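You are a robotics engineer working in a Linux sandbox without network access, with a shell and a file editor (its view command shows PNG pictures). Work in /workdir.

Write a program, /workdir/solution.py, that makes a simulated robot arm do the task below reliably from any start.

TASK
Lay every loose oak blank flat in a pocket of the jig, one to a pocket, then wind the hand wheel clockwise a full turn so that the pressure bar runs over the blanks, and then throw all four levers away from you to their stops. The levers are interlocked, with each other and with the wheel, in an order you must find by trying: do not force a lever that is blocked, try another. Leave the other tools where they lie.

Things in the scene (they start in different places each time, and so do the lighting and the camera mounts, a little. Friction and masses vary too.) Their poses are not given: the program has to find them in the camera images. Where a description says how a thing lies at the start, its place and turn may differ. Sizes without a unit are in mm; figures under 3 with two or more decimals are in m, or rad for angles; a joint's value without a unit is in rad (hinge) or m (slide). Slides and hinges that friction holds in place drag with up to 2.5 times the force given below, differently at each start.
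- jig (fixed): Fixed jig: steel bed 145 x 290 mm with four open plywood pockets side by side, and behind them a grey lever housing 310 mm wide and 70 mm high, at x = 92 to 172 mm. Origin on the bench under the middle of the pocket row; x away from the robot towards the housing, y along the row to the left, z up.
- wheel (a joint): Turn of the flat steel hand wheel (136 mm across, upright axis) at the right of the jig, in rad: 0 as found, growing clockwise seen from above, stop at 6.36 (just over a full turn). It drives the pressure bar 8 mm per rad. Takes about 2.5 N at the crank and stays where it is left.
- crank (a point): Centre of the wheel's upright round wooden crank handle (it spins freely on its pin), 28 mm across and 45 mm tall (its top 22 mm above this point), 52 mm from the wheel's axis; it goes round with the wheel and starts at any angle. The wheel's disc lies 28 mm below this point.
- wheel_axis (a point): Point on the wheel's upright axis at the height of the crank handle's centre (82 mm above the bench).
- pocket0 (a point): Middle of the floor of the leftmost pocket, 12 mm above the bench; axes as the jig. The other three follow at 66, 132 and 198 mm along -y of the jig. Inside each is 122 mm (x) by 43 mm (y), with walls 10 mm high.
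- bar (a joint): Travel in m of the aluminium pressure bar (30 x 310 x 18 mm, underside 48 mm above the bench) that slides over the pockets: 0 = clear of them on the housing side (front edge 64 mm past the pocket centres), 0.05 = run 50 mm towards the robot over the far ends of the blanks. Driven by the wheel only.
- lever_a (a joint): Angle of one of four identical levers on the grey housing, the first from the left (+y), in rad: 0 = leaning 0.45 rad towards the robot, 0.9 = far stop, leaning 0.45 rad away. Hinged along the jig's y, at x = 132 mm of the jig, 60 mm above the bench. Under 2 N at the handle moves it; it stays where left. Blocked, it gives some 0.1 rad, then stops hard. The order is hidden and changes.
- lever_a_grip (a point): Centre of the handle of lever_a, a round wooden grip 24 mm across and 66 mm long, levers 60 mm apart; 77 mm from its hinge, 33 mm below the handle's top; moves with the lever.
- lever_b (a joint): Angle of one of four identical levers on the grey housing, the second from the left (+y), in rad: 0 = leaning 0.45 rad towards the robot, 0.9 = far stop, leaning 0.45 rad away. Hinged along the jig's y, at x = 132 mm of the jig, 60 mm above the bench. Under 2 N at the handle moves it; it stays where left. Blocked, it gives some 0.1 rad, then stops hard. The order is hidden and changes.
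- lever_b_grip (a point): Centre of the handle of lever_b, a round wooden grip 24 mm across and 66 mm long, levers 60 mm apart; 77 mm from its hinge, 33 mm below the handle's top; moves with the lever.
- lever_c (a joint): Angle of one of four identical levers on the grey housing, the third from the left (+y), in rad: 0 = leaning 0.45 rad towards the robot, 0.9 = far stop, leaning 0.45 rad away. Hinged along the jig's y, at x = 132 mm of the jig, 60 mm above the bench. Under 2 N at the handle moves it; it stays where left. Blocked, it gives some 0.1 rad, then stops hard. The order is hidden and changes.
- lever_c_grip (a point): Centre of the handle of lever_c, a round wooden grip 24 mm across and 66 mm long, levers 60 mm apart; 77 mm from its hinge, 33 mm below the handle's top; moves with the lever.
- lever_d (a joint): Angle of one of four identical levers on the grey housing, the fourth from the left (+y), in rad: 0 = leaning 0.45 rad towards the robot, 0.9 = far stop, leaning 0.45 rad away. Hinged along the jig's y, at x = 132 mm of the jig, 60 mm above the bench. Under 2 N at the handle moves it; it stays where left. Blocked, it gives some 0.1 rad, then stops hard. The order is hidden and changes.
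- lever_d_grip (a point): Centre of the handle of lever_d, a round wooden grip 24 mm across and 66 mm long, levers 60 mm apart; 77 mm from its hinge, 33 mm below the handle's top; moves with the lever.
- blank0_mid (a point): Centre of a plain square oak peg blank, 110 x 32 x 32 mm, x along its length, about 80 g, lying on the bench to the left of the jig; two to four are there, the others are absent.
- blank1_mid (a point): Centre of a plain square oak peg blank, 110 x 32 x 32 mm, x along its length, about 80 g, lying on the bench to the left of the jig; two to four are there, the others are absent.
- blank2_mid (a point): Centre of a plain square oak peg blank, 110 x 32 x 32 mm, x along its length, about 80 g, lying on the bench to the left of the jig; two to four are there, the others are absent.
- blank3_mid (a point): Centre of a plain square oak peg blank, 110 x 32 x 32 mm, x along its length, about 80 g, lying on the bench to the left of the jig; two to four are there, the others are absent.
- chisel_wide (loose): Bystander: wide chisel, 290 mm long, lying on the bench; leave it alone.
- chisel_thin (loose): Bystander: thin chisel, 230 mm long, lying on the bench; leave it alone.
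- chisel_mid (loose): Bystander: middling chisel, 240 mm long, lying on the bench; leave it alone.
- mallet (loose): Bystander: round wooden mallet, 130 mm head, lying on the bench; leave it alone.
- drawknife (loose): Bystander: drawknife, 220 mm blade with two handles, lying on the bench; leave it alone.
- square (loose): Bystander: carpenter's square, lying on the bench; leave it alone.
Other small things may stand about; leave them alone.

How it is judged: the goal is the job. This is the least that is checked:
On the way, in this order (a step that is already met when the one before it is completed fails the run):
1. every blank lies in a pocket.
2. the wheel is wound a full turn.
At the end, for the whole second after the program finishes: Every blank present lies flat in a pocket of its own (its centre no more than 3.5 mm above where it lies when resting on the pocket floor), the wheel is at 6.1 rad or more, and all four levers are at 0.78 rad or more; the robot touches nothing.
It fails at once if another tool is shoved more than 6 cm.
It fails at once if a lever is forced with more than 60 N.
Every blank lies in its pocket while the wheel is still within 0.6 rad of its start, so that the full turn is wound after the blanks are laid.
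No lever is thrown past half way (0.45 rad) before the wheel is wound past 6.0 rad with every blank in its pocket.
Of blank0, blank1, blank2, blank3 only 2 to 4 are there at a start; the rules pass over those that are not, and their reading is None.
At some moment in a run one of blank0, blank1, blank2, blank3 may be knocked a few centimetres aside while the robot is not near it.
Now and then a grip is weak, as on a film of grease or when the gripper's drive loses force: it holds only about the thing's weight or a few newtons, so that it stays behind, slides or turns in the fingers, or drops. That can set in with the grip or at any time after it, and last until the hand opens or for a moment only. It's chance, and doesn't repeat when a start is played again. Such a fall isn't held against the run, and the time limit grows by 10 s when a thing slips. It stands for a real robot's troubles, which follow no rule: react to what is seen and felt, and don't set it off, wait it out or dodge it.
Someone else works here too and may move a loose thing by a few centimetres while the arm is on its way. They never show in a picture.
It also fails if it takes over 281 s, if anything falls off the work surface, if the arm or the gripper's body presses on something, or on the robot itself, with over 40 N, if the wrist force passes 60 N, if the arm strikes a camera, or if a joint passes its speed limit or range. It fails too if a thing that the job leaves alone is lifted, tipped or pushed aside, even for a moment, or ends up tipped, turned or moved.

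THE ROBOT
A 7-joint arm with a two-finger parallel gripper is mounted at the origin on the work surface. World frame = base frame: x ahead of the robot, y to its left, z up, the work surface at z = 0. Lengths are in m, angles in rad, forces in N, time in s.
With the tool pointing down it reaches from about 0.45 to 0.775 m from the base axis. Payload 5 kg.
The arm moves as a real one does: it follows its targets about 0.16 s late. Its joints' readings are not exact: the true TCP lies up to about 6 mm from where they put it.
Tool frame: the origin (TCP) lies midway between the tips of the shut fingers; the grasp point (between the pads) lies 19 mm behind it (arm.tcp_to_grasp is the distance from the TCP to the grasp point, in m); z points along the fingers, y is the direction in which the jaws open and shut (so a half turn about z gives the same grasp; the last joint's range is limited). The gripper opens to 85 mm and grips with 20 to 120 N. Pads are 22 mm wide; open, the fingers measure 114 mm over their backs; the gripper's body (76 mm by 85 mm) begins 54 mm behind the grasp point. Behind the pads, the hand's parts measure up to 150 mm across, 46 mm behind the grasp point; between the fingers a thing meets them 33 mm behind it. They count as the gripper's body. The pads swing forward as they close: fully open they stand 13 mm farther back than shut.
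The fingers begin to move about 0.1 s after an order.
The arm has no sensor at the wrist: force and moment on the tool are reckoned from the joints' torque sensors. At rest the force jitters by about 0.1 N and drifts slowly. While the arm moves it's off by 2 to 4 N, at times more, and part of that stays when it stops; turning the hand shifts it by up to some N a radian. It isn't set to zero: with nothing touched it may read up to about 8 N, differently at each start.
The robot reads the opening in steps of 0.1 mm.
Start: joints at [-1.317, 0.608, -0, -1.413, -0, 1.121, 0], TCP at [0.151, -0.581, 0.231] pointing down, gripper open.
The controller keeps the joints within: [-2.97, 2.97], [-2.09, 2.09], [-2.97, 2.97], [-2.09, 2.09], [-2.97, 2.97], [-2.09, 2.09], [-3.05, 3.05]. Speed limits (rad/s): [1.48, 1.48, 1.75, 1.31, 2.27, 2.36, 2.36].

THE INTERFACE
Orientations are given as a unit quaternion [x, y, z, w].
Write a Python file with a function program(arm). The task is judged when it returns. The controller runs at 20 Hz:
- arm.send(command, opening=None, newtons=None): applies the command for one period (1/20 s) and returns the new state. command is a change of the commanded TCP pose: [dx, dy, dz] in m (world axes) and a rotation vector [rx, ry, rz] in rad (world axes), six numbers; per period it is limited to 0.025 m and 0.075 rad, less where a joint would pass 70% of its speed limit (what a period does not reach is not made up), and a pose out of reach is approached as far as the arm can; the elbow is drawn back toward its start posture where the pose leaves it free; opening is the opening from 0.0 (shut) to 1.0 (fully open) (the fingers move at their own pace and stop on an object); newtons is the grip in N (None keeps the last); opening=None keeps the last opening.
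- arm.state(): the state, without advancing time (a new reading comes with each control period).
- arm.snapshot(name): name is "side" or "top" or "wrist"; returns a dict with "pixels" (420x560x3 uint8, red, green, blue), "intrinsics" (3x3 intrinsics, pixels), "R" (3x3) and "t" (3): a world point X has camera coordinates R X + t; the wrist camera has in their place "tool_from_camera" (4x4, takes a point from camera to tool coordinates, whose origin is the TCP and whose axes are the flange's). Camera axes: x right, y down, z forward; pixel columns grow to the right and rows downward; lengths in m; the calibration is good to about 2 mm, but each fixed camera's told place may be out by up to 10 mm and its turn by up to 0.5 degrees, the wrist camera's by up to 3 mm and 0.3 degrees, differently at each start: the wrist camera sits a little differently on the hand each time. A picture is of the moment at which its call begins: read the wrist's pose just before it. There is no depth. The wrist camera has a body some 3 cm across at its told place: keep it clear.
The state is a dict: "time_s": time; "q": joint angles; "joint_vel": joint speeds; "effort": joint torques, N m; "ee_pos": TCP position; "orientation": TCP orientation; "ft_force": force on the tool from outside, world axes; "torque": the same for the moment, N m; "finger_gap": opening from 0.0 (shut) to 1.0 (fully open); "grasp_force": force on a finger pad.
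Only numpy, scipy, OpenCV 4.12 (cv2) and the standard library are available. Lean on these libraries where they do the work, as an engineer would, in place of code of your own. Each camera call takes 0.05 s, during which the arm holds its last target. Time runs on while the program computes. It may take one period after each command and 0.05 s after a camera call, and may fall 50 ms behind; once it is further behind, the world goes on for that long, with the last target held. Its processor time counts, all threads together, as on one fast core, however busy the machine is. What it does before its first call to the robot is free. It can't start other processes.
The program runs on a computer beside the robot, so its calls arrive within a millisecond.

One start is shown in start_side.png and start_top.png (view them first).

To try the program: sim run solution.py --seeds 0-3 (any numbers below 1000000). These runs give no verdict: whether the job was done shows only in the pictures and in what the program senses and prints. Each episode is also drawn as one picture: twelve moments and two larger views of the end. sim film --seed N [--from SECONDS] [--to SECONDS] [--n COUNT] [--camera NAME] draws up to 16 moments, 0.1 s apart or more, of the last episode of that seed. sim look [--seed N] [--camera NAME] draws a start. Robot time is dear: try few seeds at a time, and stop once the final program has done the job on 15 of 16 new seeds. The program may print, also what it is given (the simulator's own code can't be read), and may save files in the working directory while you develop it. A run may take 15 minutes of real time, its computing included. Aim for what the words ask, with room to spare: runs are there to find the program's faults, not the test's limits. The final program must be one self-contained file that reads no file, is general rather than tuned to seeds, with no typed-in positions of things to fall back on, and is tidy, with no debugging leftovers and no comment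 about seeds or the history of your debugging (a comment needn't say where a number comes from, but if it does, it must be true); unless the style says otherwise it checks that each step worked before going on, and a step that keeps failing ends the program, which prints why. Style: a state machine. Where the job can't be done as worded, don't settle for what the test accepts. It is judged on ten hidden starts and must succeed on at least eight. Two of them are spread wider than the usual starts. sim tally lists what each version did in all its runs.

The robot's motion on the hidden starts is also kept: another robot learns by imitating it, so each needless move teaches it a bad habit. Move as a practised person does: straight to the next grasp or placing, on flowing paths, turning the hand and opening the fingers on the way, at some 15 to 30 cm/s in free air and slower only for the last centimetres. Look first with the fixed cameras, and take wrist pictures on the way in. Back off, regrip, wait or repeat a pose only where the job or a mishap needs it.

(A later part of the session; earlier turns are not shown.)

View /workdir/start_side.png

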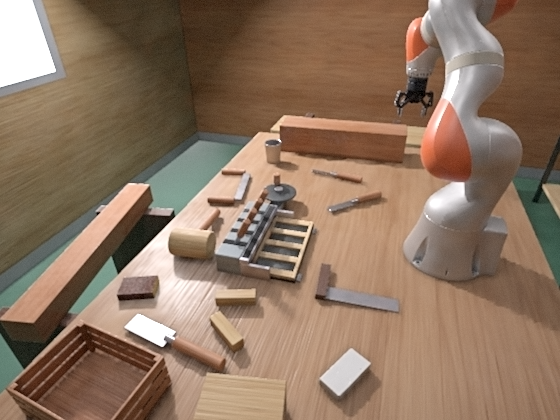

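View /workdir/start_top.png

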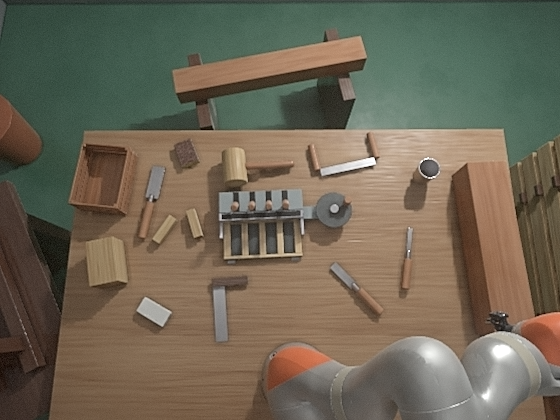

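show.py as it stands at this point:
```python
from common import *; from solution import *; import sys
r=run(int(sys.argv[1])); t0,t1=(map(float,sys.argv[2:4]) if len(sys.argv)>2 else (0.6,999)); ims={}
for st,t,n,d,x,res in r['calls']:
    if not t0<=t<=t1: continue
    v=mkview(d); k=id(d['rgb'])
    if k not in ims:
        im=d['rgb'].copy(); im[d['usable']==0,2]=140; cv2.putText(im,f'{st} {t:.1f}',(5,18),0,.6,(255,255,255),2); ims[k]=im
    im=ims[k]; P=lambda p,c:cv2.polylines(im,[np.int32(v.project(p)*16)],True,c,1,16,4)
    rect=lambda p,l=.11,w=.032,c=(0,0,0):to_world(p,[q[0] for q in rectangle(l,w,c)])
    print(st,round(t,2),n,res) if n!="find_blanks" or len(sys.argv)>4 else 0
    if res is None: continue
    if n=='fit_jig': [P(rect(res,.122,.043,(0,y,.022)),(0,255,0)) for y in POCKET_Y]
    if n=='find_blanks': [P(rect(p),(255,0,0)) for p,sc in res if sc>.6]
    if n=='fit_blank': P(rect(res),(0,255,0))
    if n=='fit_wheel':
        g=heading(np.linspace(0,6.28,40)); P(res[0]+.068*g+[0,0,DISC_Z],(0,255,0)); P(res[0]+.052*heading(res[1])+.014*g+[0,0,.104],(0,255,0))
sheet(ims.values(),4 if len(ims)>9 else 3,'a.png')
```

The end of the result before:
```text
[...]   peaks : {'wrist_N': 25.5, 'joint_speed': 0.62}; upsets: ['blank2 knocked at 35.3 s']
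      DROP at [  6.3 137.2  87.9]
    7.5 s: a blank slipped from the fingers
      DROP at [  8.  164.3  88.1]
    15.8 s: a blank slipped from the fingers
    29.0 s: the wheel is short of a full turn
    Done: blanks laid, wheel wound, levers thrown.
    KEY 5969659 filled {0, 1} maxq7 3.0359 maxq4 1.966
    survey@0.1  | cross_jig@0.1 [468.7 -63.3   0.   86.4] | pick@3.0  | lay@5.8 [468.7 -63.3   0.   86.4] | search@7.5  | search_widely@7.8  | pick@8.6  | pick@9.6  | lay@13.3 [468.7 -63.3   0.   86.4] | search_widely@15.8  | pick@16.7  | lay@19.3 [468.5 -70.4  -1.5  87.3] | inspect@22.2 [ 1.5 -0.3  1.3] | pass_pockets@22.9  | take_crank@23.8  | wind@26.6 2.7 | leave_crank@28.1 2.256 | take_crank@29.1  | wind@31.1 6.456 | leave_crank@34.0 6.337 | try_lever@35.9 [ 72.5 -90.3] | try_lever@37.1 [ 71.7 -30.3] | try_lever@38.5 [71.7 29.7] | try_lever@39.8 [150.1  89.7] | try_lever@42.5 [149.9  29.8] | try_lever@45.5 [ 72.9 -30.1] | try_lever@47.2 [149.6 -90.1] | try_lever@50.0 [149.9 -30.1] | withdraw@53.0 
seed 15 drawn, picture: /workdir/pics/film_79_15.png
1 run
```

```bash
cd /workdir; python3 show.py 15 16 36
```

View /workdir/a.png

```bash
cd /workdir; sed -n '1,70p' solution.py; sed -n '/^class Job/,$p' solution.py
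```

```text
search_widely 16.7 fit_blank [ 0.4508  0.1242  0.032  -0.0039]
pick 17.65 fit_blank [ 0.4475  0.1238  0.032  -0.0084]
pick 17.95 fit_blank [ 0.4468  0.1233  0.032  -0.0108]
lay 20.8 fit_jig [ 0.4685 -0.0704 -0.0015  0.0873]
inspect 22.9 fit_blank [ 0.4672 -0.0377  0.0438  0.0881]
take_crank 24.95 fit_wheel (array([ 0.5828, -0.3306, -0.0015]), np.float64(-0.4506634656503947))
leave_crank 29.05 fit_wheel (array([ 0.5809, -0.3298, -0.0015]), np.float64(-2.706849810168716))
take_crank 29.45 fit_wheel (array([ 0.5803, -0.3296, -0.0015]), np.float64(-2.7103049810552617))
leave_crank 34.95 fit_wheel (array([ 0.5816, -0.3303, -0.0015]), np.float64(-0.5049186043734281))
```

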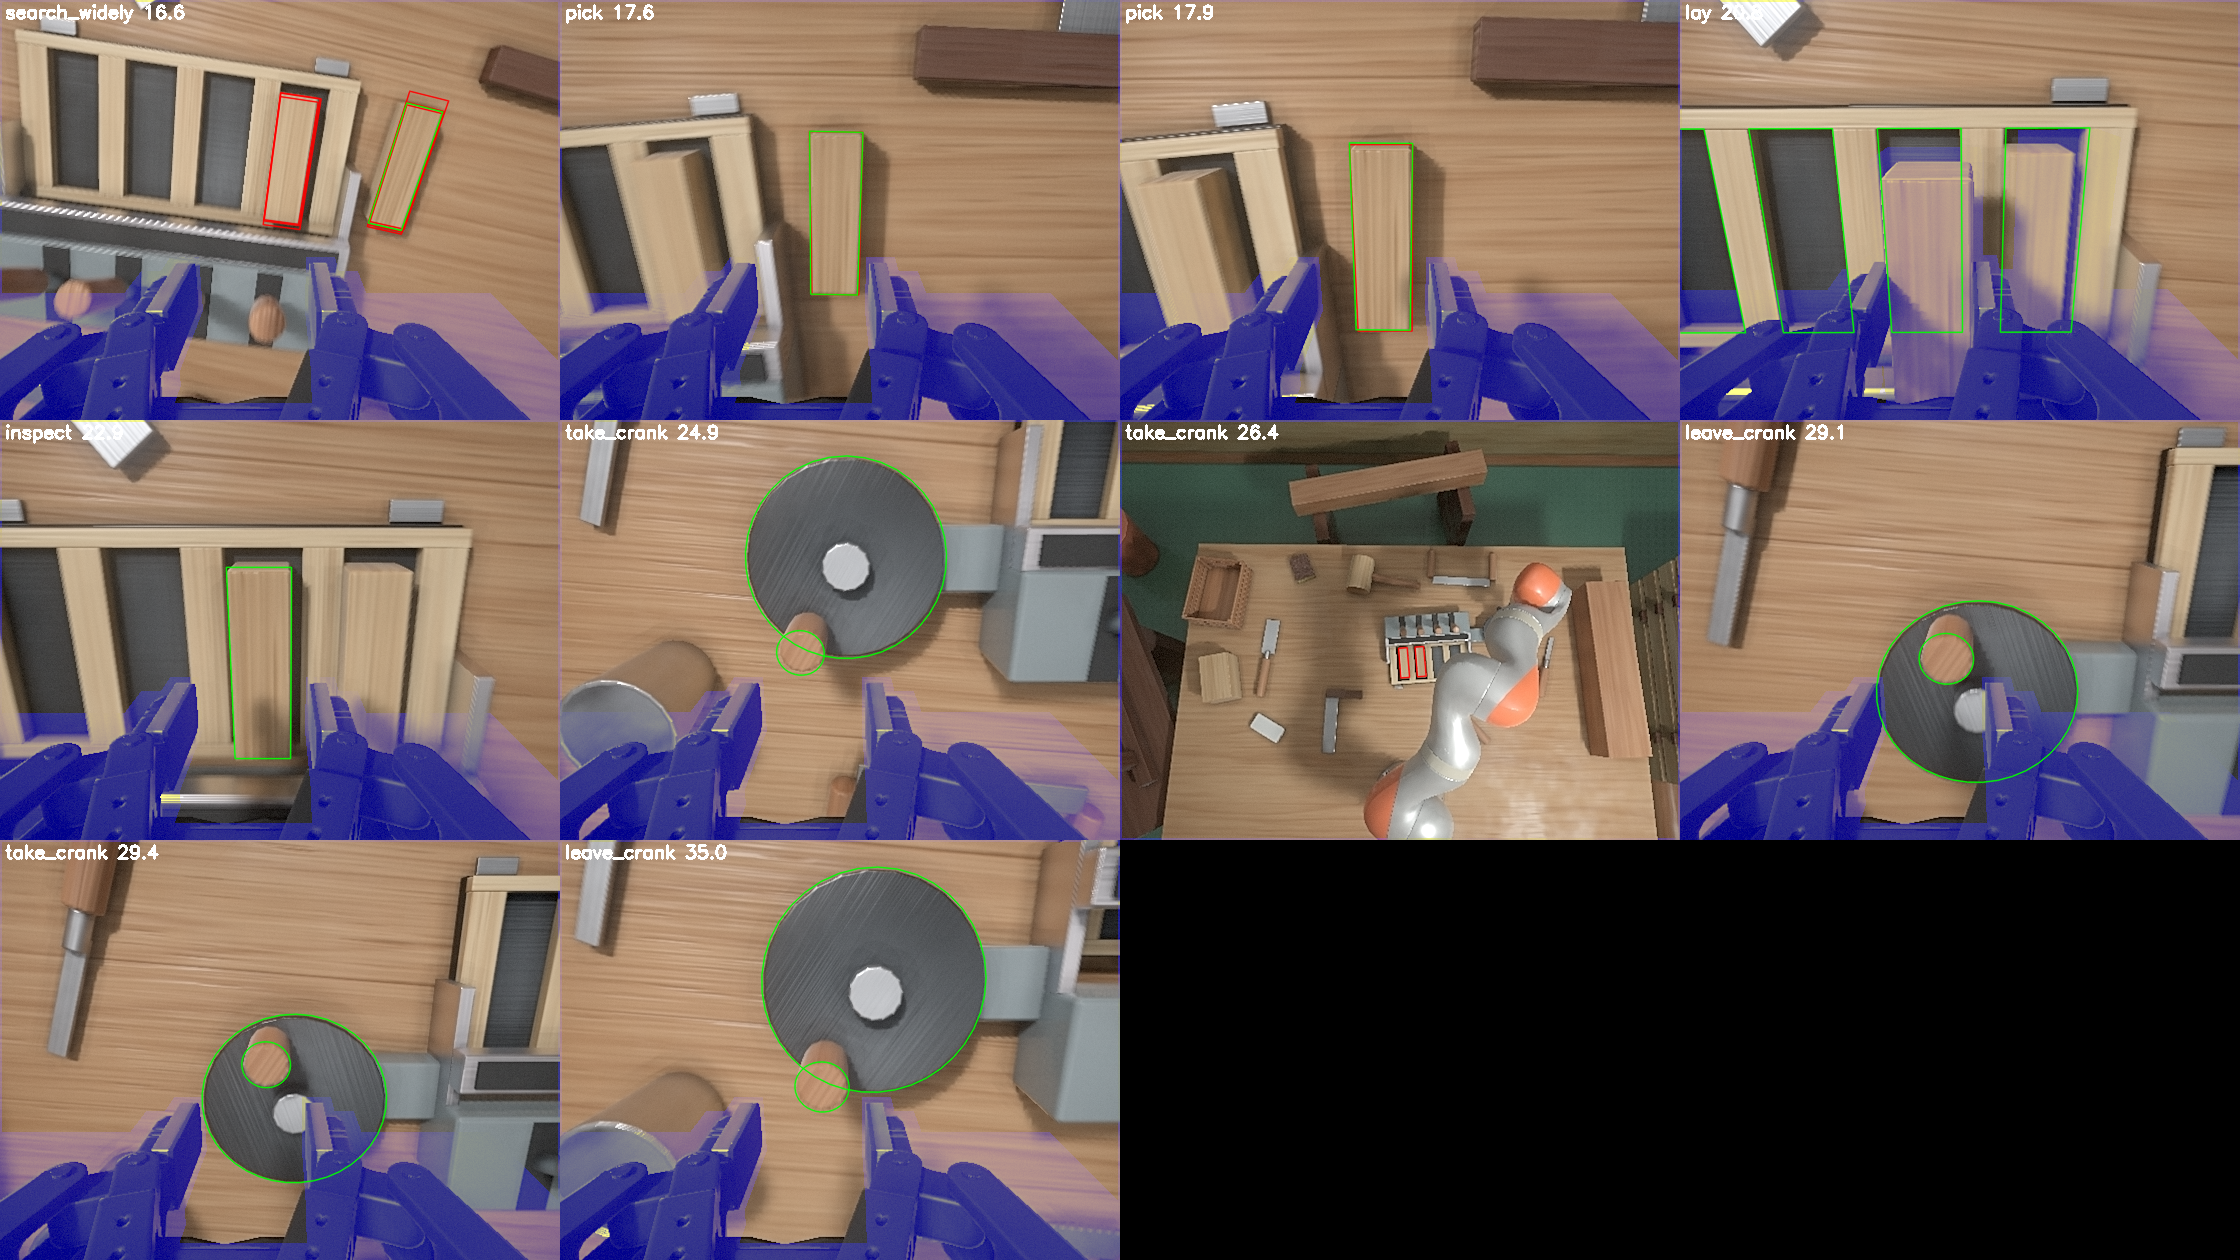

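```text
"""Lay the oak blanks in the jig, wind the hand wheel, then throw the levers.

The top camera gives the layout, wrist pictures taken on the way in refine it,
and the state machine in Job does the work. Lengths are in m, angles in rad.
A pose is [x, y, z, yaw]; the hand always points down, and its yaw is the
direction from the TCP to the wrist camera.
"""
from collections import Counter, deque, namedtuple
from itertools import product

import cv2
import numpy as np
from scipy.optimize import least_squares
from scipy.spatial.transform import Rotation

cv2.setNumThreads(1)

# Sizes of the parts. A blank's pose is that of the middle of its top face.
BLANK_LENGTH, BLANK_SIDE = 0.110, 0.032
POCKET_Y = (0.099, 0.033, -0.033, -0.099)
POCKET_LENGTH, POCKET_WIDTH = 0.122, 0.043
FLOOR_Z, WALL_Z = 0.012, 0.022
BLANK_LEVELS = BLANK_SIDE + np.array([0, FLOOR_Z, WALL_Z])  # on the bench, in a pocket, on walls
JIG_BLOCKS = (  # x from, x to, y from, y to, height
    (-0.073, 0.073, -0.145, 0.145, WALL_Z),  # bed
    (0.064, 0.172, -0.155, 0.155, 0.070),    # bar and housing
    (0.002, 0.092, 0.145, 0.156, 0.048),     # rails of the bar
    (0.002, 0.092, -0.156, -0.145, 0.048),
)
DISC_RADIUS, DISC_Z = 0.068, 0.054
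CRANK_THROW, CRANK_RADIUS, CRANK_FOOT_Z, CRANK_TOP_Z = 0.052, 0.014, 0.060, 0.104
BEVEL = 0.001  # round parts look this much smaller
WHEEL_STOP = 6.36
BAR_OUT_X, BAR_TOP_Z = 0.028, 0.066  # middle of the bar's top when the wheel is at its stop
LEVER_Y = (0.090, 0.030, -0.030, -0.090)
HINGE_X, HINGE_Z = 0.132, 0.060
LEVER_LENGTH, LEVER_RADIUS, LEVER_LEAN, LEVER_STOP = 0.110, 0.012, 0.45, 0.9

# The search for blanks: cell sizes for the top and the wrist camera, and turns.
COARSE, FINE = 0.0032, 0.0016
SURE = 0.68  # score above which an outline is taken for a blank
ALL_YAWS = np.linspace(0, np.pi, 36, endpoint=False)

# The hand.
FULL_GAP, PAD_HALF_WIDTH, FINGER_THICKNESS, OPEN_SETBACK = 0.085, 0.011, 0.0145, 0.013
TIGHT_GAP, BLANK_GAP, WIDE_GAP, CRANK_GAP, PUSH_GAP = 0.039, 0.045, 0.058, 0.042, 0.004
BLANK_NEWTONS, CRANK_NEWTONS = 20, 50    # a blank that meets something slides in the fingers
BLANK_DEPTH, CRANK_DEPTH = 0.018, 0.021  # TCP below the top of the thing gripped

# The arm.
PERIOD = 0.05
LAG = np.array([0, 0.213, 0.281, 0.207, 0.128, 0.074, 0.042, 0.024, 0.014, 0.007, 0.005, 0.005])
SMOOTHING = 6                 # periods over which a path's corners are rounded
NEAREST, FARTHEST = 0.416, 0.80
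TWIST_RANGE = 3.0             # of the last joint
FAST, STEADY, NEARING, SLOW, FEELING, CREEP = 0.28, 0.16, 0.11, 0.07, 0.03, 0.016  # m/s
CARRY_Z, TRAVEL_Z, CLEAR_Z = 0.088, 0.125, 0.205  # with a blank, without, above the levers
HOVER_Z = 0.18                # over the crank
GATE_Y = 0.215                # where the lane along the pockets begins, left of the jig
TRIES = 6

# A way to take a blank; offset is the TCP's distance beyond its middle, away from the camera.
Grasp = namedtuple("Grasp", "cost pose offset gap")


class Failure(Exception):
    """A step cannot be done; the message says why."""


# ---------------------------------------------------------------- geometry
class Job:
    """The state machine. Each state is a method that returns the next state."""

    def __init__(self, arm):
        self.arm = arm
        self.hand = Hand(arm)
        self.setbacks = Counter()
        self.jig = None
        self.top_error = np.zeros(3)  # from the top camera's world to the arm's
        self.jig_turn = None          # hand's yaw from the jig's: the camera keeps off the levers
        self.loose = []               # poses of the blanks still to lay, the next one first
        self.filled = set()           # pockets that hold a blank
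        self.pocket = None            # pocket for the blank in hand
        self.grasp = None             # of that blank
        self.oak = None               # its redness
        self.went_in = False          # that blank was lowered into its pocket without a touch
        self.axis = None              # of the wheel
        self.crank_start = None       # bearing of the crank as found
        self.wound = 0
        self.winding_begun = self.stop_felt = False
        self.rest_force = None        # as read just before the crank is gripped
        self.levers_left = set(LEVER_Y)
        self.levers_blocked = set()   # since the last lever was thrown

    def run(self):
        state = self.survey
        try:
            while state:
                state = state()
            print("Done: blanks laid, wheel wound, levers thrown.")
        except Failure as failure:
            self.hand.halt()
            self.hand.step()
            print(f"Stopped in state '{state.__name__}': {failure}.")

    def retry(self, state, reason, tries=TRIES):
        """Go on with state after a setback, unless the same one keeps coming."""
        key = reason, len(self.filled)
        self.setbacks[key] += 1
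        if self.setbacks[key] >= tries:
            raise Failure(f"{reason} ({tries} times)")
        print(f"{self.hand.state['time_s']:.1f} s: {reason}")
        return state

    # Places and paths

    @property
    def lay_yaw(self):
        return self.jig[3] + self.jig_turn

    def other_blanks(self):
        return self.loose[1:] + [self.seat(pocket) for pocket in self.filled]

    def over_jig(self, x, y, z):
        """Hand pose at a point of the jig's frame."""
        return np.r_[to_world(self.jig, [x, y, z]), self.lay_yaw]

    def seat(self, pocket):
        """Pose of a blank in the middle of a pocket."""
        return np.r_[to_world(self.jig, [0, POCKET_Y[pocket], FLOOR_Z + BLANK_SIDE]), self.jig[3]]

    def pocket_holding(self, blank, proud):
        """The pocket in which a blank lies, seen at most proud too high, or None."""
        for pocket in range(len(POCKET_Y)):
            x, y, z = to_local(self.seat(pocket), blank[:3])
            skew = abs(wrap(blank[3] - self.jig[3], np.pi)) * BLANK_LENGTH / 2
            if abs(x) < 0.009 and abs(y) + skew < 0.0075 and z < proud:
                return pocket
        return None

    def pocket_below(self):
        """The pocket in which the next blank, seen from straight above, already lies flat."""
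        blank = self.loose[0]
        return self.pocket_holding(blank, 0.0025) if apart(blank, self.hand.position) < 0.02 else None

    def next_pocket(self):
        """Use the pockets nearest the blanks, farthest first, so none is carried over another."""
        free = [pocket for pocket in range(len(POCKET_Y)) if pocket not in self.filled]
        if not free:
            raise Failure("there are more blanks than pockets")
        return free[:len(self.loose)][-1]

    def travel(self, goal, stop=None):
        """Go to goal, by the gate if the way leads into or out of the lane before the levers."""
        hand, start = self.hand, self.hand.lead
        start_in, goal_in = (to_local(self.jig, p[:3])[1] < 0.16 for p in (start, goal))
        if start_in != goal_in:
            inner, outer = (start, goal) if start_in else (goal, start)
            (x0, y0, _), (x1, y1, _) = (to_local(self.jig, p[:3]) for p in (inner, outer))
            y = min(GATE_Y, y1)
            gate = self.over_jig(min(0.01, np.interp(y, (y0, y1), (x0, x1))), y, 0)
            share = apart(gate, inner) / (apart(gate, inner) + apart(gate, outer))
            gate[2:] = goal[2], inner[3] + np.clip(share * (outer[3] - inner[3]), -0.7, 0.7)
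            if not hand.move(gate, FAST, stop):
                return False
        return hand.move(goal, FAST, stop)

    def can_reach(self, pose):
        """Whether the arm can take a low pose, with hand and camera clear of the levers."""
        # Near the laying yaw the elbow makes up what the last joint lacks.
        twist_range = TWIST_RANGE + 0.45 * (abs(pose[3] - self.lay_yaw) < 0.5)
        x, y, _ = to_local(pose, to_world(self.jig, [[0.085, y, 0] for y in LEVER_Y])).T
        at_levers = (np.hypot(x - 0.075, y + 0.01) < 0.05) | ((abs(x) < 0.05) & (abs(y) < 0.085))
        return (abs(twist(pose)) < twist_range and not at_levers.any()
                and NEAREST - 0.004 < np.hypot(*pose[:2]) < FARTHEST)

    def ground_under(self, pose, gap):
        """The highest point of the bench, the jig and the other blanks under the fingers."""
        across = gap / 2 + np.linspace(0, FINGER_THICKNESS, 3)
        tips = to_world(pose, box_corners((-0.013, 0, 0.013), (*across, *-across), [0]))
        ground = self.jig[2] + jig_height(self.jig, tips).max()
        for other in self.other_blanks():
            x, y, _ = np.abs(to_local(other, tips)).T
            if np.any((x < BLANK_LENGTH / 2) & (y < BLANK_SIDE / 2)):
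                ground = max(ground, other[2])
        return ground

    def plan_grasp(self):
        """The best Grasp of the next blank, or None."""
        blank = self.loose[0]
        if self.on_bench(blank):
            gaps, depth = (BLANK_GAP, TIGHT_GAP), BLANK_DEPTH
        else:  # it may be tilted, and its height is less sure
            gaps, depth = (WIDE_GAP, BLANK_GAP, TIGHT_GAP), BLANK_DEPTH + 0.004
        # A pocket too near the robot is served by gripping the blank beyond its middle.
        least = min(0.025, NEAREST + 0.002 - np.hypot(*self.seat(self.next_pocket())[:2]))
        offsets = np.unique(np.maximum(np.linspace(-0.04, 0.02, 13), least))
        yaws = self.lay_yaw + wrap(blank[3] - self.lay_yaw, np.pi) + np.pi * np.array([-1, 0, 1])
        options = []
        for yaw, offset in product(yaws, offsets):
            pose = np.r_[blank[:3] - offset * heading(yaw) - [0, 0, depth], yaw]
            cost = 200 * abs(offset) + abs(yaw - self.lay_yaw) + 5 * abs(beyond(twist(pose), TWIST_RANGE))
            options += [Grasp(cost + 2 * rank, pose, offset, gap) for rank, gap in enumerate(gaps)]
        best = None
        for cost, pose, offset, gap in sorted(options, key=lambda option: option.cost):
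            if (best is None or cost < best.cost) and self.can_reach(pose):
                lift = max(0, self.ground_under(pose, gap) + 0.001 - pose[2])
                cost += 700 * lift
                if lift < depth - 0.005 and (best is None or cost < best.cost):
                    best = Grasp(cost, pose + [0, 0, lift, 0], offset, gap)
        return best

    def choose_grasp(self):
        """Put a blank that can be taken first in line, and return its Grasp."""
        for _ in self.loose:
            if grasp := self.plan_grasp():
                return grasp
            self.loose = self.loose[1:] + self.loose[:1]
        raise Failure("a blank lies where the hand cannot take it")

    # Looking

    def look_from_top(self):
        shot = self.arm.snapshot("top")
        return View(shot["pixels"], shot["intrinsics"], shot["R"], shot["t"] - shot["R"] @ self.top_error)

    def blanks_on_bench(self, top):
        """The blanks to the left of the jig, the nearest first."""
        found = find_blanks(top, to_world(self.jig, [0.03, 0.33, BLANK_SIDE]), 0.42, COARSE)
        blanks = [pose for pose, score in found if score > SURE and jig_height(self.jig, pose[:3]) == 0]
        return sorted(blanks[:len(POCKET_Y)], key=lambda pose: apart(pose, self.jig))

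    def on_bench(self, blank):
        """Whether no part of a blank lies on the jig."""
        return not jig_height(self.jig, blank_corners(blank, -0.004)).any()

    def measure_blank(self, view, guess, oak):
        """Fit a blank's pose, at a height that its support allows; None if it is no blank."""
        bench, _, on_walls = self.jig[2] + BLANK_LEVELS
        if self.on_bench(guess):
            blank = fit_blank(view, view.at_level(guess, bench), 0, oak)
            if blank is not None:
                return blank
        blank = fit_blank(view, guess, 0.005, oak)
        if blank is None or blank[2] < bench - 0.008:
            return None
        if blank[2] > on_walls:  # a tilted blank looks wider, hence higher, than it is
            _, y, _ = to_local(guess, view.at_level(blank, guess[2])[:3])
            return view.at_level(np.r_[to_world(guess, [0, y, 0]), blank[3]], on_walls - 0.003)
        return view.at_level(blank, max(bench, blank[2]))

    def sight_blank(self, levels, half):
        """Update the next blank from a wrist picture; tells whether it was seen."""
        view, expected = self.hand.look(), self.loose[0]
        oak = self.oak if to_local(self.jig, expected[:3])[1] < GATE_Y else None
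        found = distinct([match for z in levels
                          for match in find_blanks(view, at_height(expected, z), half, FINE, oak)])
        for guess, score in sorted(found, key=lambda match: apart(match[0], expected) - match[1]):
            if score < SURE - 0.12 * (apart(guess, expected) < 0.015):
                continue
            if any(apart(guess, other) < 0.025 for other in self.other_blanks()):
                continue
            blank = self.measure_blank(view, guess, oak)
            if blank is not None:
                self.loose[0] = blank
                if self.on_bench(blank):
                    self.oak = float(np.median(redness(top_colours(view, guess))))
                return True
        return False

    def track_waiting_blanks(self):
        """Follow, with the top camera, a blank that was knocked aside while it waited."""
        seen = self.blanks_on_bench(self.look_from_top())
        strays = [pose for pose in seen if all(apart(pose, b) > 0.015 for b in self.loose[1:])]
        for index, blank in enumerate(self.loose[1:], 1):
            near = [pose for pose in strays if apart(pose, blank) < 0.15]
            near += [pose for pose in seen if apart(pose, blank) <= 0.015]
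            self.loose[index] = min(near, key=lambda pose: apart(pose, blank), default=blank)
            strays = [pose for pose in strays if pose is not self.loose[index]]

    def bar_is_out(self):
        """Whether the top camera shows the bar over the pockets, as after a full turn."""
        bar = patch(self.look_from_top(), self.jig + [0, 0, BAR_TOP_Z, 0], [BAR_OUT_X], np.linspace(0, 0.13, 14))
        return woodiness(bar).mean() < 0.2

    def sight_crank(self):
        """Update the wheel's axis and angle from a wrist picture; tells whether that worked."""
        seen = fit_wheel(self.hand.look(), np.r_[self.axis[:2], self.jig[2]])
        if seen is None:
            return False
        self.axis, bearing = seen
        if not self.winding_begun:
            self.crank_start = bearing
            return True
        self.wound = (self.crank_start - bearing + 0.1) % (2 * np.pi) - 0.1
        if self.wound < 0.3 and (self.stop_felt or self.bar_is_out()):
            self.wound += 2 * np.pi
        return True

    def over_crank(self, height, radius=CRANK_THROW):
        """Hand pose over the crank, with the last joint clear of its limit all the way round."""
        yaw = azimuth(self.axis) + np.clip(self.lay_yaw - azimuth(self.axis), -2.8, 2.8)
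        return np.r_[self.axis + radius * heading(self.crank_start - self.wound) + [0, 0, height], yaw]

    # States

    def survey(self):
        """Find the jig, the wheel and the blanks with the top camera."""
        top = self.look_from_top()
        workspace = np.array([(NEAREST + FARTHEST) / 2, 0, 0, 0])
        rough, score = match_jig(top, workspace, 0.32, np.linspace(-0.6, 0.6, 21))
        self.jig = fit_jig(top, rough, (0.01, 0.01, 0, 0.05), (2, 1.5)) if score > 0.3 else None
        if self.jig is None:
            return self.retry(self.survey, "the jig is not in sight")
        self.axis = match_wheel(top, self.jig)
        if self.axis is None:
            return self.retry(self.survey, "the wheel is not in sight")
        self.crank_start, _ = match_crank(top, self.axis)
        self.loose = self.blanks_on_bench(top)
        if not self.loose:
            return self.retry(self.survey, "no blank is in sight")
        middle = (self.seat(0) + self.seat(self.next_pocket())) / 2
        self.jig_turn = np.copysign(np.pi, azimuth(middle) - self.jig[3])
        return self.cross_jig

    def cross_jig(self):
        """Swing over the jig towards the blanks and measure it in passing."""
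        hand, start = self.hand, self.hand.lead
        end = self.over_jig(0.04, 0.12, CLEAR_Z)
        if grasp := self.plan_grasp():
            end[3] = grasp.pose[3]
        ends = [[np.hypot(*pose[:2]), azimuth(pose), *pose[2:]] for pose in (start, end)]
        periods = max(1.1 * apart(start, end) / FAST, abs(end[3] - start[3]) / 1.3) / PERIOD
        for radius, angle, z, yaw in np.linspace(*ends, int(periods) + 2)[1:]:
            hand.lead = np.r_[radius * heading(angle)[:2], z, yaw]
            hand.step()
        view = hand.look()
        rough, _ = match_jig(view, self.jig, 0.032, [0])
        jig = fit_jig(view, rough, (0.005, 0.005, 0, 0.03), (6, 3))
        if jig is None:
            return self.retry(self.cross_jig, "the wrist camera does not make out the jig")
        self.top_error = jig[:3] - self.jig[:3]
        self.loose = [blank + np.r_[self.top_error, 0] for blank in self.loose]
        self.axis = self.axis + self.top_error
        self.jig = jig
        return self.pick

    def pick(self):
        """Go to the next blank, looking at it on the way down, and grip it."""
        hand = self.hand
        self.pocket = self.next_pocket()
        grasp = self.choose_grasp()
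        hand.wanted_gap, hand.newtons = grasp.gap, BLANK_NEWTONS
        self.travel(at_height(grasp.pose, max(TRAVEL_Z, grasp.pose[2] + 0.09)))
        for height, speed, half in ((0.065, STEADY, 0.135), (0.038, NEARING, 0.09)):
            hand.move(grasp.pose + [0, 0, height, 0], speed)
            if apart(hand.position, grasp.pose) > 0.02:  # a finger would hide the blank
                hand.settle(within=0.025)
            if not self.on_bench(self.loose[0]):  # just found; if tilted it may not match from near
                self.sight_blank(self.jig[2] + BLANK_LEVELS, 0.08)
            elif not self.sight_blank([self.jig[2] + BLANK_SIDE], half):
                return self.retry(self.search_widely, "a blank is not where it was")
            if (pocket := self.pocket_below()) is not None:
                hand.move(at_height(hand.lead, TRAVEL_Z), STEADY)
                return self.count_laid(pocket)
            self.grasp = grasp = self.plan_grasp()
            if grasp is None:
                return self.retry(self.search, "there is no room for the fingers beside a blank")
            hand.wanted_gap = grasp.gap
        if apart(hand.lead, grasp.pose) > 0.003 or abs(hand.lead[3] - grasp.pose[3]) > 0.05:
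            hand.move(grasp.pose + [0, 0, 0.038, 0], STEADY)
        blank = self.loose[0]
        roomy = (self.on_bench(blank) and grasp.gap > TIGHT_GAP
                 and np.isclose(grasp.pose[2], blank[2] - BLANK_DEPTH))
        if hand.lower(grasp.pose, SLOW if roomy else CREEP) > 0.006:
            return self.retry(self.search, "the fingers met something beside a blank")
        hand.grip()
        if not BLANK_SIDE - 0.005 < hand.gap < min(POCKET_WIDTH, grasp.gap) - 0.002:
            return self.retry(self.search, "the grip missed a blank")
        return self.lay

    def lay(self):
        """Carry the blank to its pocket, set it down and let go."""
        hand = self.hand
        hang = hand.position[2] - self.loose[0][2] + BLANK_SIDE  # TCP above the blank's underside

        def lost():
            return hand.gap < BLANK_SIDE - 0.005

        def above(z):
            return self.over_jig(self.grasp.offset, POCKET_Y[self.pocket], z)

        if not (hand.move(at_height(hand.lead, self.jig[2] + CARRY_Z), STEADY, lost)
                and self.travel(above(CARRY_Z), lost)
                and hand.move(above(WALL_Z + hang + 0.018), NEARING, lost)):
            return self.retry(self.recover, "a blank slipped from the fingers")
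        view = hand.look()
        held = hand.pose + np.r_[self.grasp.offset * heading(hand.pose[3])[:2], BLANK_SIDE - hang, 0]
        view.hide(blank_corners(held, 0.003))
        for pocket in self.filled:
            view.hide(blank_corners(self.seat(pocket), 0.005))
        jig = fit_jig(view, self.jig, (0.003, 0.002, 0.001, 0.005), (20, 6, 3))
        if jig is not None:
            hang -= jig[2] - self.jig[2]  # the bench is level with the jig's foot
            self.jig = jig
        if not hand.move(above(WALL_Z + hang + 0.011), SLOW, lost):
            return self.retry(self.recover, "a blank slipped from the fingers")
        speed = FEELING if self.on_bench(self.loose[0]) else CREEP
        short = hand.lower(above(max(FLOOR_Z + hang, WALL_Z) + 0.002), speed, lost)
        self.went_in = short < 0.003 and not lost()
        if len(self.loose) > 1:
            hand.wanted_gap = BLANK_GAP
            hand.step(touching=True)
            self.track_waiting_blanks()
        hand.release(BLANK_GAP)
        return self.inspect

    def inspect(self):
        """While the hand rises, check that the blank lies flat in its pocket."""
        hand, seat = self.hand, self.seat(self.pocket)
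        hand.move(at_height(hand.lead, TRAVEL_Z), STEADY)
        view = hand.look()
        yaws = seat[3] + np.linspace(-0.08, 0.08, 5)
        for guess, _ in match_blanks(view, seat, 0.075, FINE, yaws, 0.45, self.oak):
            blank = fit_blank(view, guess, 0.005, self.oak)
            if blank is not None:
                off_the_walls = self.went_in and apart(blank, seat) < 0.0037
                if self.pocket_holding(blank, 0.006 if off_the_walls else 0.0025) == self.pocket:
                    return self.count_laid(self.pocket)
        self.loose[0] = seat
        return self.retry(self.search, "a blank is not seen flat in its pocket")

    def count_laid(self, pocket):
        self.filled.add(pocket)
        self.loose.pop(0)
        return self.pick if self.loose else self.pass_pockets

    def recover(self):
        """Check the hand's motion after a slip: the blank is somewhere below."""
        hand = self.hand
        self.loose[0] = at_height(hand.pose, self.loose[0][2])
        flung = apart(hand.lead, hand.position) > 0.02
        hand.wanted_gap = BLANK_GAP
        if hand.lead[2] < hand.position[2] - 0.005:
            hand.halt([0, 0, 0.01])
        else:
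            hand.lead = at_height(hand.pose, hand.lead[2])
        return self.search_widely if flung else self.search

    def search(self):
        """Rise over the place where a blank went astray and find it again."""
        hand = self.hand
        hand.wanted_gap = max(hand.wanted_gap, TIGHT_GAP)
        if hand.state["grasp_force"] > 5:
            hand.release(BLANK_GAP)
        hand.move(at_height(hand.lead, TRAVEL_Z), STEADY)
        hand.settle(within=0.03)
        if not self.sight_blank(self.jig[2] + BLANK_LEVELS, 0.11):
            return self.search_widely
        pocket = self.pocket_below()
        return self.pick if pocket is None else self.count_laid(pocket)

    def search_widely(self):
        """Look for that blank from higher up, and failing that with the top camera."""
        hand = self.hand
        hand.move(at_height(hand.lead, CLEAR_Z), FAST)
        hand.move(hand.lead + np.r_[-0.03 * heading(hand.lead[3])[:2], 0.03, 0], FAST)
        hand.settle(within=0.02)
        if self.sight_blank(self.jig[2] + BLANK_LEVELS, 0.2):
            return self.pick
        for blank in self.blanks_on_bench(self.look_from_top()):
            if all(apart(blank, other) > 0.03 for other in self.loose[1:]):
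                self.loose[0] = blank
                return self.pick
        raise Failure("a blank has gone out of sight")

    def pass_pockets(self):
        """On the way to the wheel, check that every blank is still in its pocket."""
        hand = self.hand
        hand.wanted_gap = CRANK_GAP
        if to_local(self.jig, hand.lead[:3])[1] > -0.05:
            hand.move(self.over_jig(0.01, -0.05, 0.16), FAST)
        view = hand.look()
        for pocket in sorted(self.filled):
            floor = patch(view, self.seat(pocket) - [0, 0, BLANK_SIDE, 0],
                          np.linspace(-0.044, 0.044, 23), (-0.007, 0, 0.007))
            if np.sum(woodiness(floor) < 0.3) > 4:  # bare steel
                self.filled.remove(pocket)
                self.loose = [self.seat(pocket)]
                hand.move(self.over_jig(0, POCKET_Y[pocket], TRAVEL_Z), STEADY)
                return self.retry(self.search, "a blank is no longer seen in its pocket")
        hand.move(np.r_[to_world(self.jig, [0.015, -0.165, HOVER_Z]), self.over_crank(0)[3]], FAST)
        return self.take_crank

    def take_crank(self):
        """Go to the crank, make sure that no blank is left on the bench, and grip it."""
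        hand = self.hand
        hand.move(self.over_crank(HOVER_Z), FAST)
        hand.move(self.over_crank(CRANK_TOP_Z + 0.035), STEADY)
        if not self.sight_crank():
            return self.retry(self.take_crank, "the wrist camera does not make out the crank")
        hand.move(self.over_crank(CRANK_TOP_Z + 0.015), SLOW)
        if hand.lower(self.over_crank(CRANK_TOP_Z - CRANK_DEPTH), SLOW) > 0.002:
            return self.retry(self.leave_crank, "the fingers met something at the crank")
        self.rest_force = hand.force
        hand.wanted_gap, hand.newtons = 0, CRANK_NEWTONS
        hand.step()
        if not self.winding_begun:
            self.loose = self.blanks_on_bench(self.look_from_top())
            if self.loose:
                return self.retry(self.leave_crank, "a blank is still on the bench")
        hand.grip()
        if not hand.holds(2 * CRANK_RADIUS):
            return self.retry(self.leave_crank, "the grip missed the crank")
        return self.wind

    def wind(self):
        """Lead the crank clockwise until the stop is felt, yielding to sideways force."""
        hand = self.hand
        drag, yielded = deque([0], 12), np.zeros(3)
        self.winding_begun, self.stop_felt = True, False
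        while self.wound < WHEEL_STOP + 0.35 and hand.holds(2 * CRANK_RADIUS):
            rate = np.clip(4 * (WHEEL_STOP - self.wound), 0.3, 1.8)
            self.wound += rate * PERIOD
            radius = CRANK_THROW * (1 + 0.0075 * rate ** 2)  # smoothing and lag shrink the circle
            hand.lead = self.over_crank(CRANK_TOP_Z - CRANK_DEPTH, radius) + np.r_[yielded, 0]
            hand.step(touching=True)
            outward = heading(azimuth(hand.position - yielded - self.axis))
            force = hand.force - self.rest_force
            sideways, against = force @ outward, force @ np.cross([0, 0, 1], outward)
            give = 2e-5 * beyond(sideways, 2) * outward + [0, 0, 3e-6 * beyond(force[2], 3)]
            yielded += give
            hand.shift(give)
            self.stop_felt = self.wound > WHEEL_STOP - 0.2 and against > np.median(drag) + 7
            if self.stop_felt or np.hypot(sideways, against) > 25:
                break
            drag.append(against)
        hand.halt()
        return self.leave_crank

    def leave_crank(self):
        """Let go, and read the wheel's angle while the hand rises."""
        hand = self.hand
        hand.release(CRANK_GAP)
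        hand.move(at_height(hand.lead, HOVER_Z), STEADY)
        if not self.loose:
            if not self.winding_begun:
                return self.take_crank
            if not self.sight_crank():
                hand.settle()
                return self.retry(self.leave_crank, "the wrist camera does not make out the crank")
            if self.wound < WHEEL_STOP - 0.12:
                return self.retry(self.take_crank, "the wheel is short of a full turn")
        hand.move(self.over_jig(0.02, -0.15, 0.165), FAST)
        return self.pick if self.loose else self.try_lever

    def try_lever(self):
        """Press the nearest untried lever lightly, and throw it if it gives."""
        hand, height = self.hand, 0.138
        hand.wanted_gap = PUSH_GAP
        untried = self.levers_left - self.levers_blocked
        if not untried:
            self.levers_blocked.clear()
            hand.move(hand.lead - np.r_[0.02 * heading(self.jig[3]), 0], STEADY)
            hand.settle()
            return self.retry(self.try_lever, "every remaining lever is blocked", tries=2)
        here = to_local(self.jig, hand.lead[:3])[1]
        y = min(untried, key=lambda y: abs(y - here + 0.005))

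        def at(angle, ahead=0):
            return self.over_jig(pusher_x(angle, height) + ahead, y, height)

        if abs(here) < 0.1:
            hand.move(self.over_jig(pusher_x(0, height) - 0.018, here, height), FAST)
        hand.move(at(0, -0.018), 0.8 * FAST)
        hand.move(at(0), SLOW)
        forward = heading(self.jig[3])
        resisted = hand.resistance(forward, 12)
        strokes = ((at(0.22), FEELING), (at(LEVER_STOP, -0.012), STEADY),
                   (at(LEVER_STOP, -0.002), SLOW), (at(LEVER_STOP, 0.012), CREEP))
        stopped = not (all(hand.move(goal, speed, resisted, touching=True) for goal, speed in strokes)
                       and hand.settle(resisted, touching=True))
        reached = to_local(self.jig, hand.position)[0]
        hand.halt(-0.002 * forward)
        if not stopped:
            return self.retry(self.try_lever, "a lever's stop was not felt")
        if reached > pusher_x(LEVER_STOP - 0.03, height):
            self.levers_left.remove(y)
            self.levers_blocked.clear()
        else:
            self.levers_blocked.add(y)
        return self.try_lever if self.levers_left else self.withdraw

    def withdraw(self):
        """Take the hand off the last lever."""
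        hand = self.hand
        hand.move(hand.lead + np.r_[-0.04 * heading(self.jig[3])[:2], 0.05, 0], STEADY)
        hand.settle()
        return None


def program(arm):
    Job(arm).run()
```

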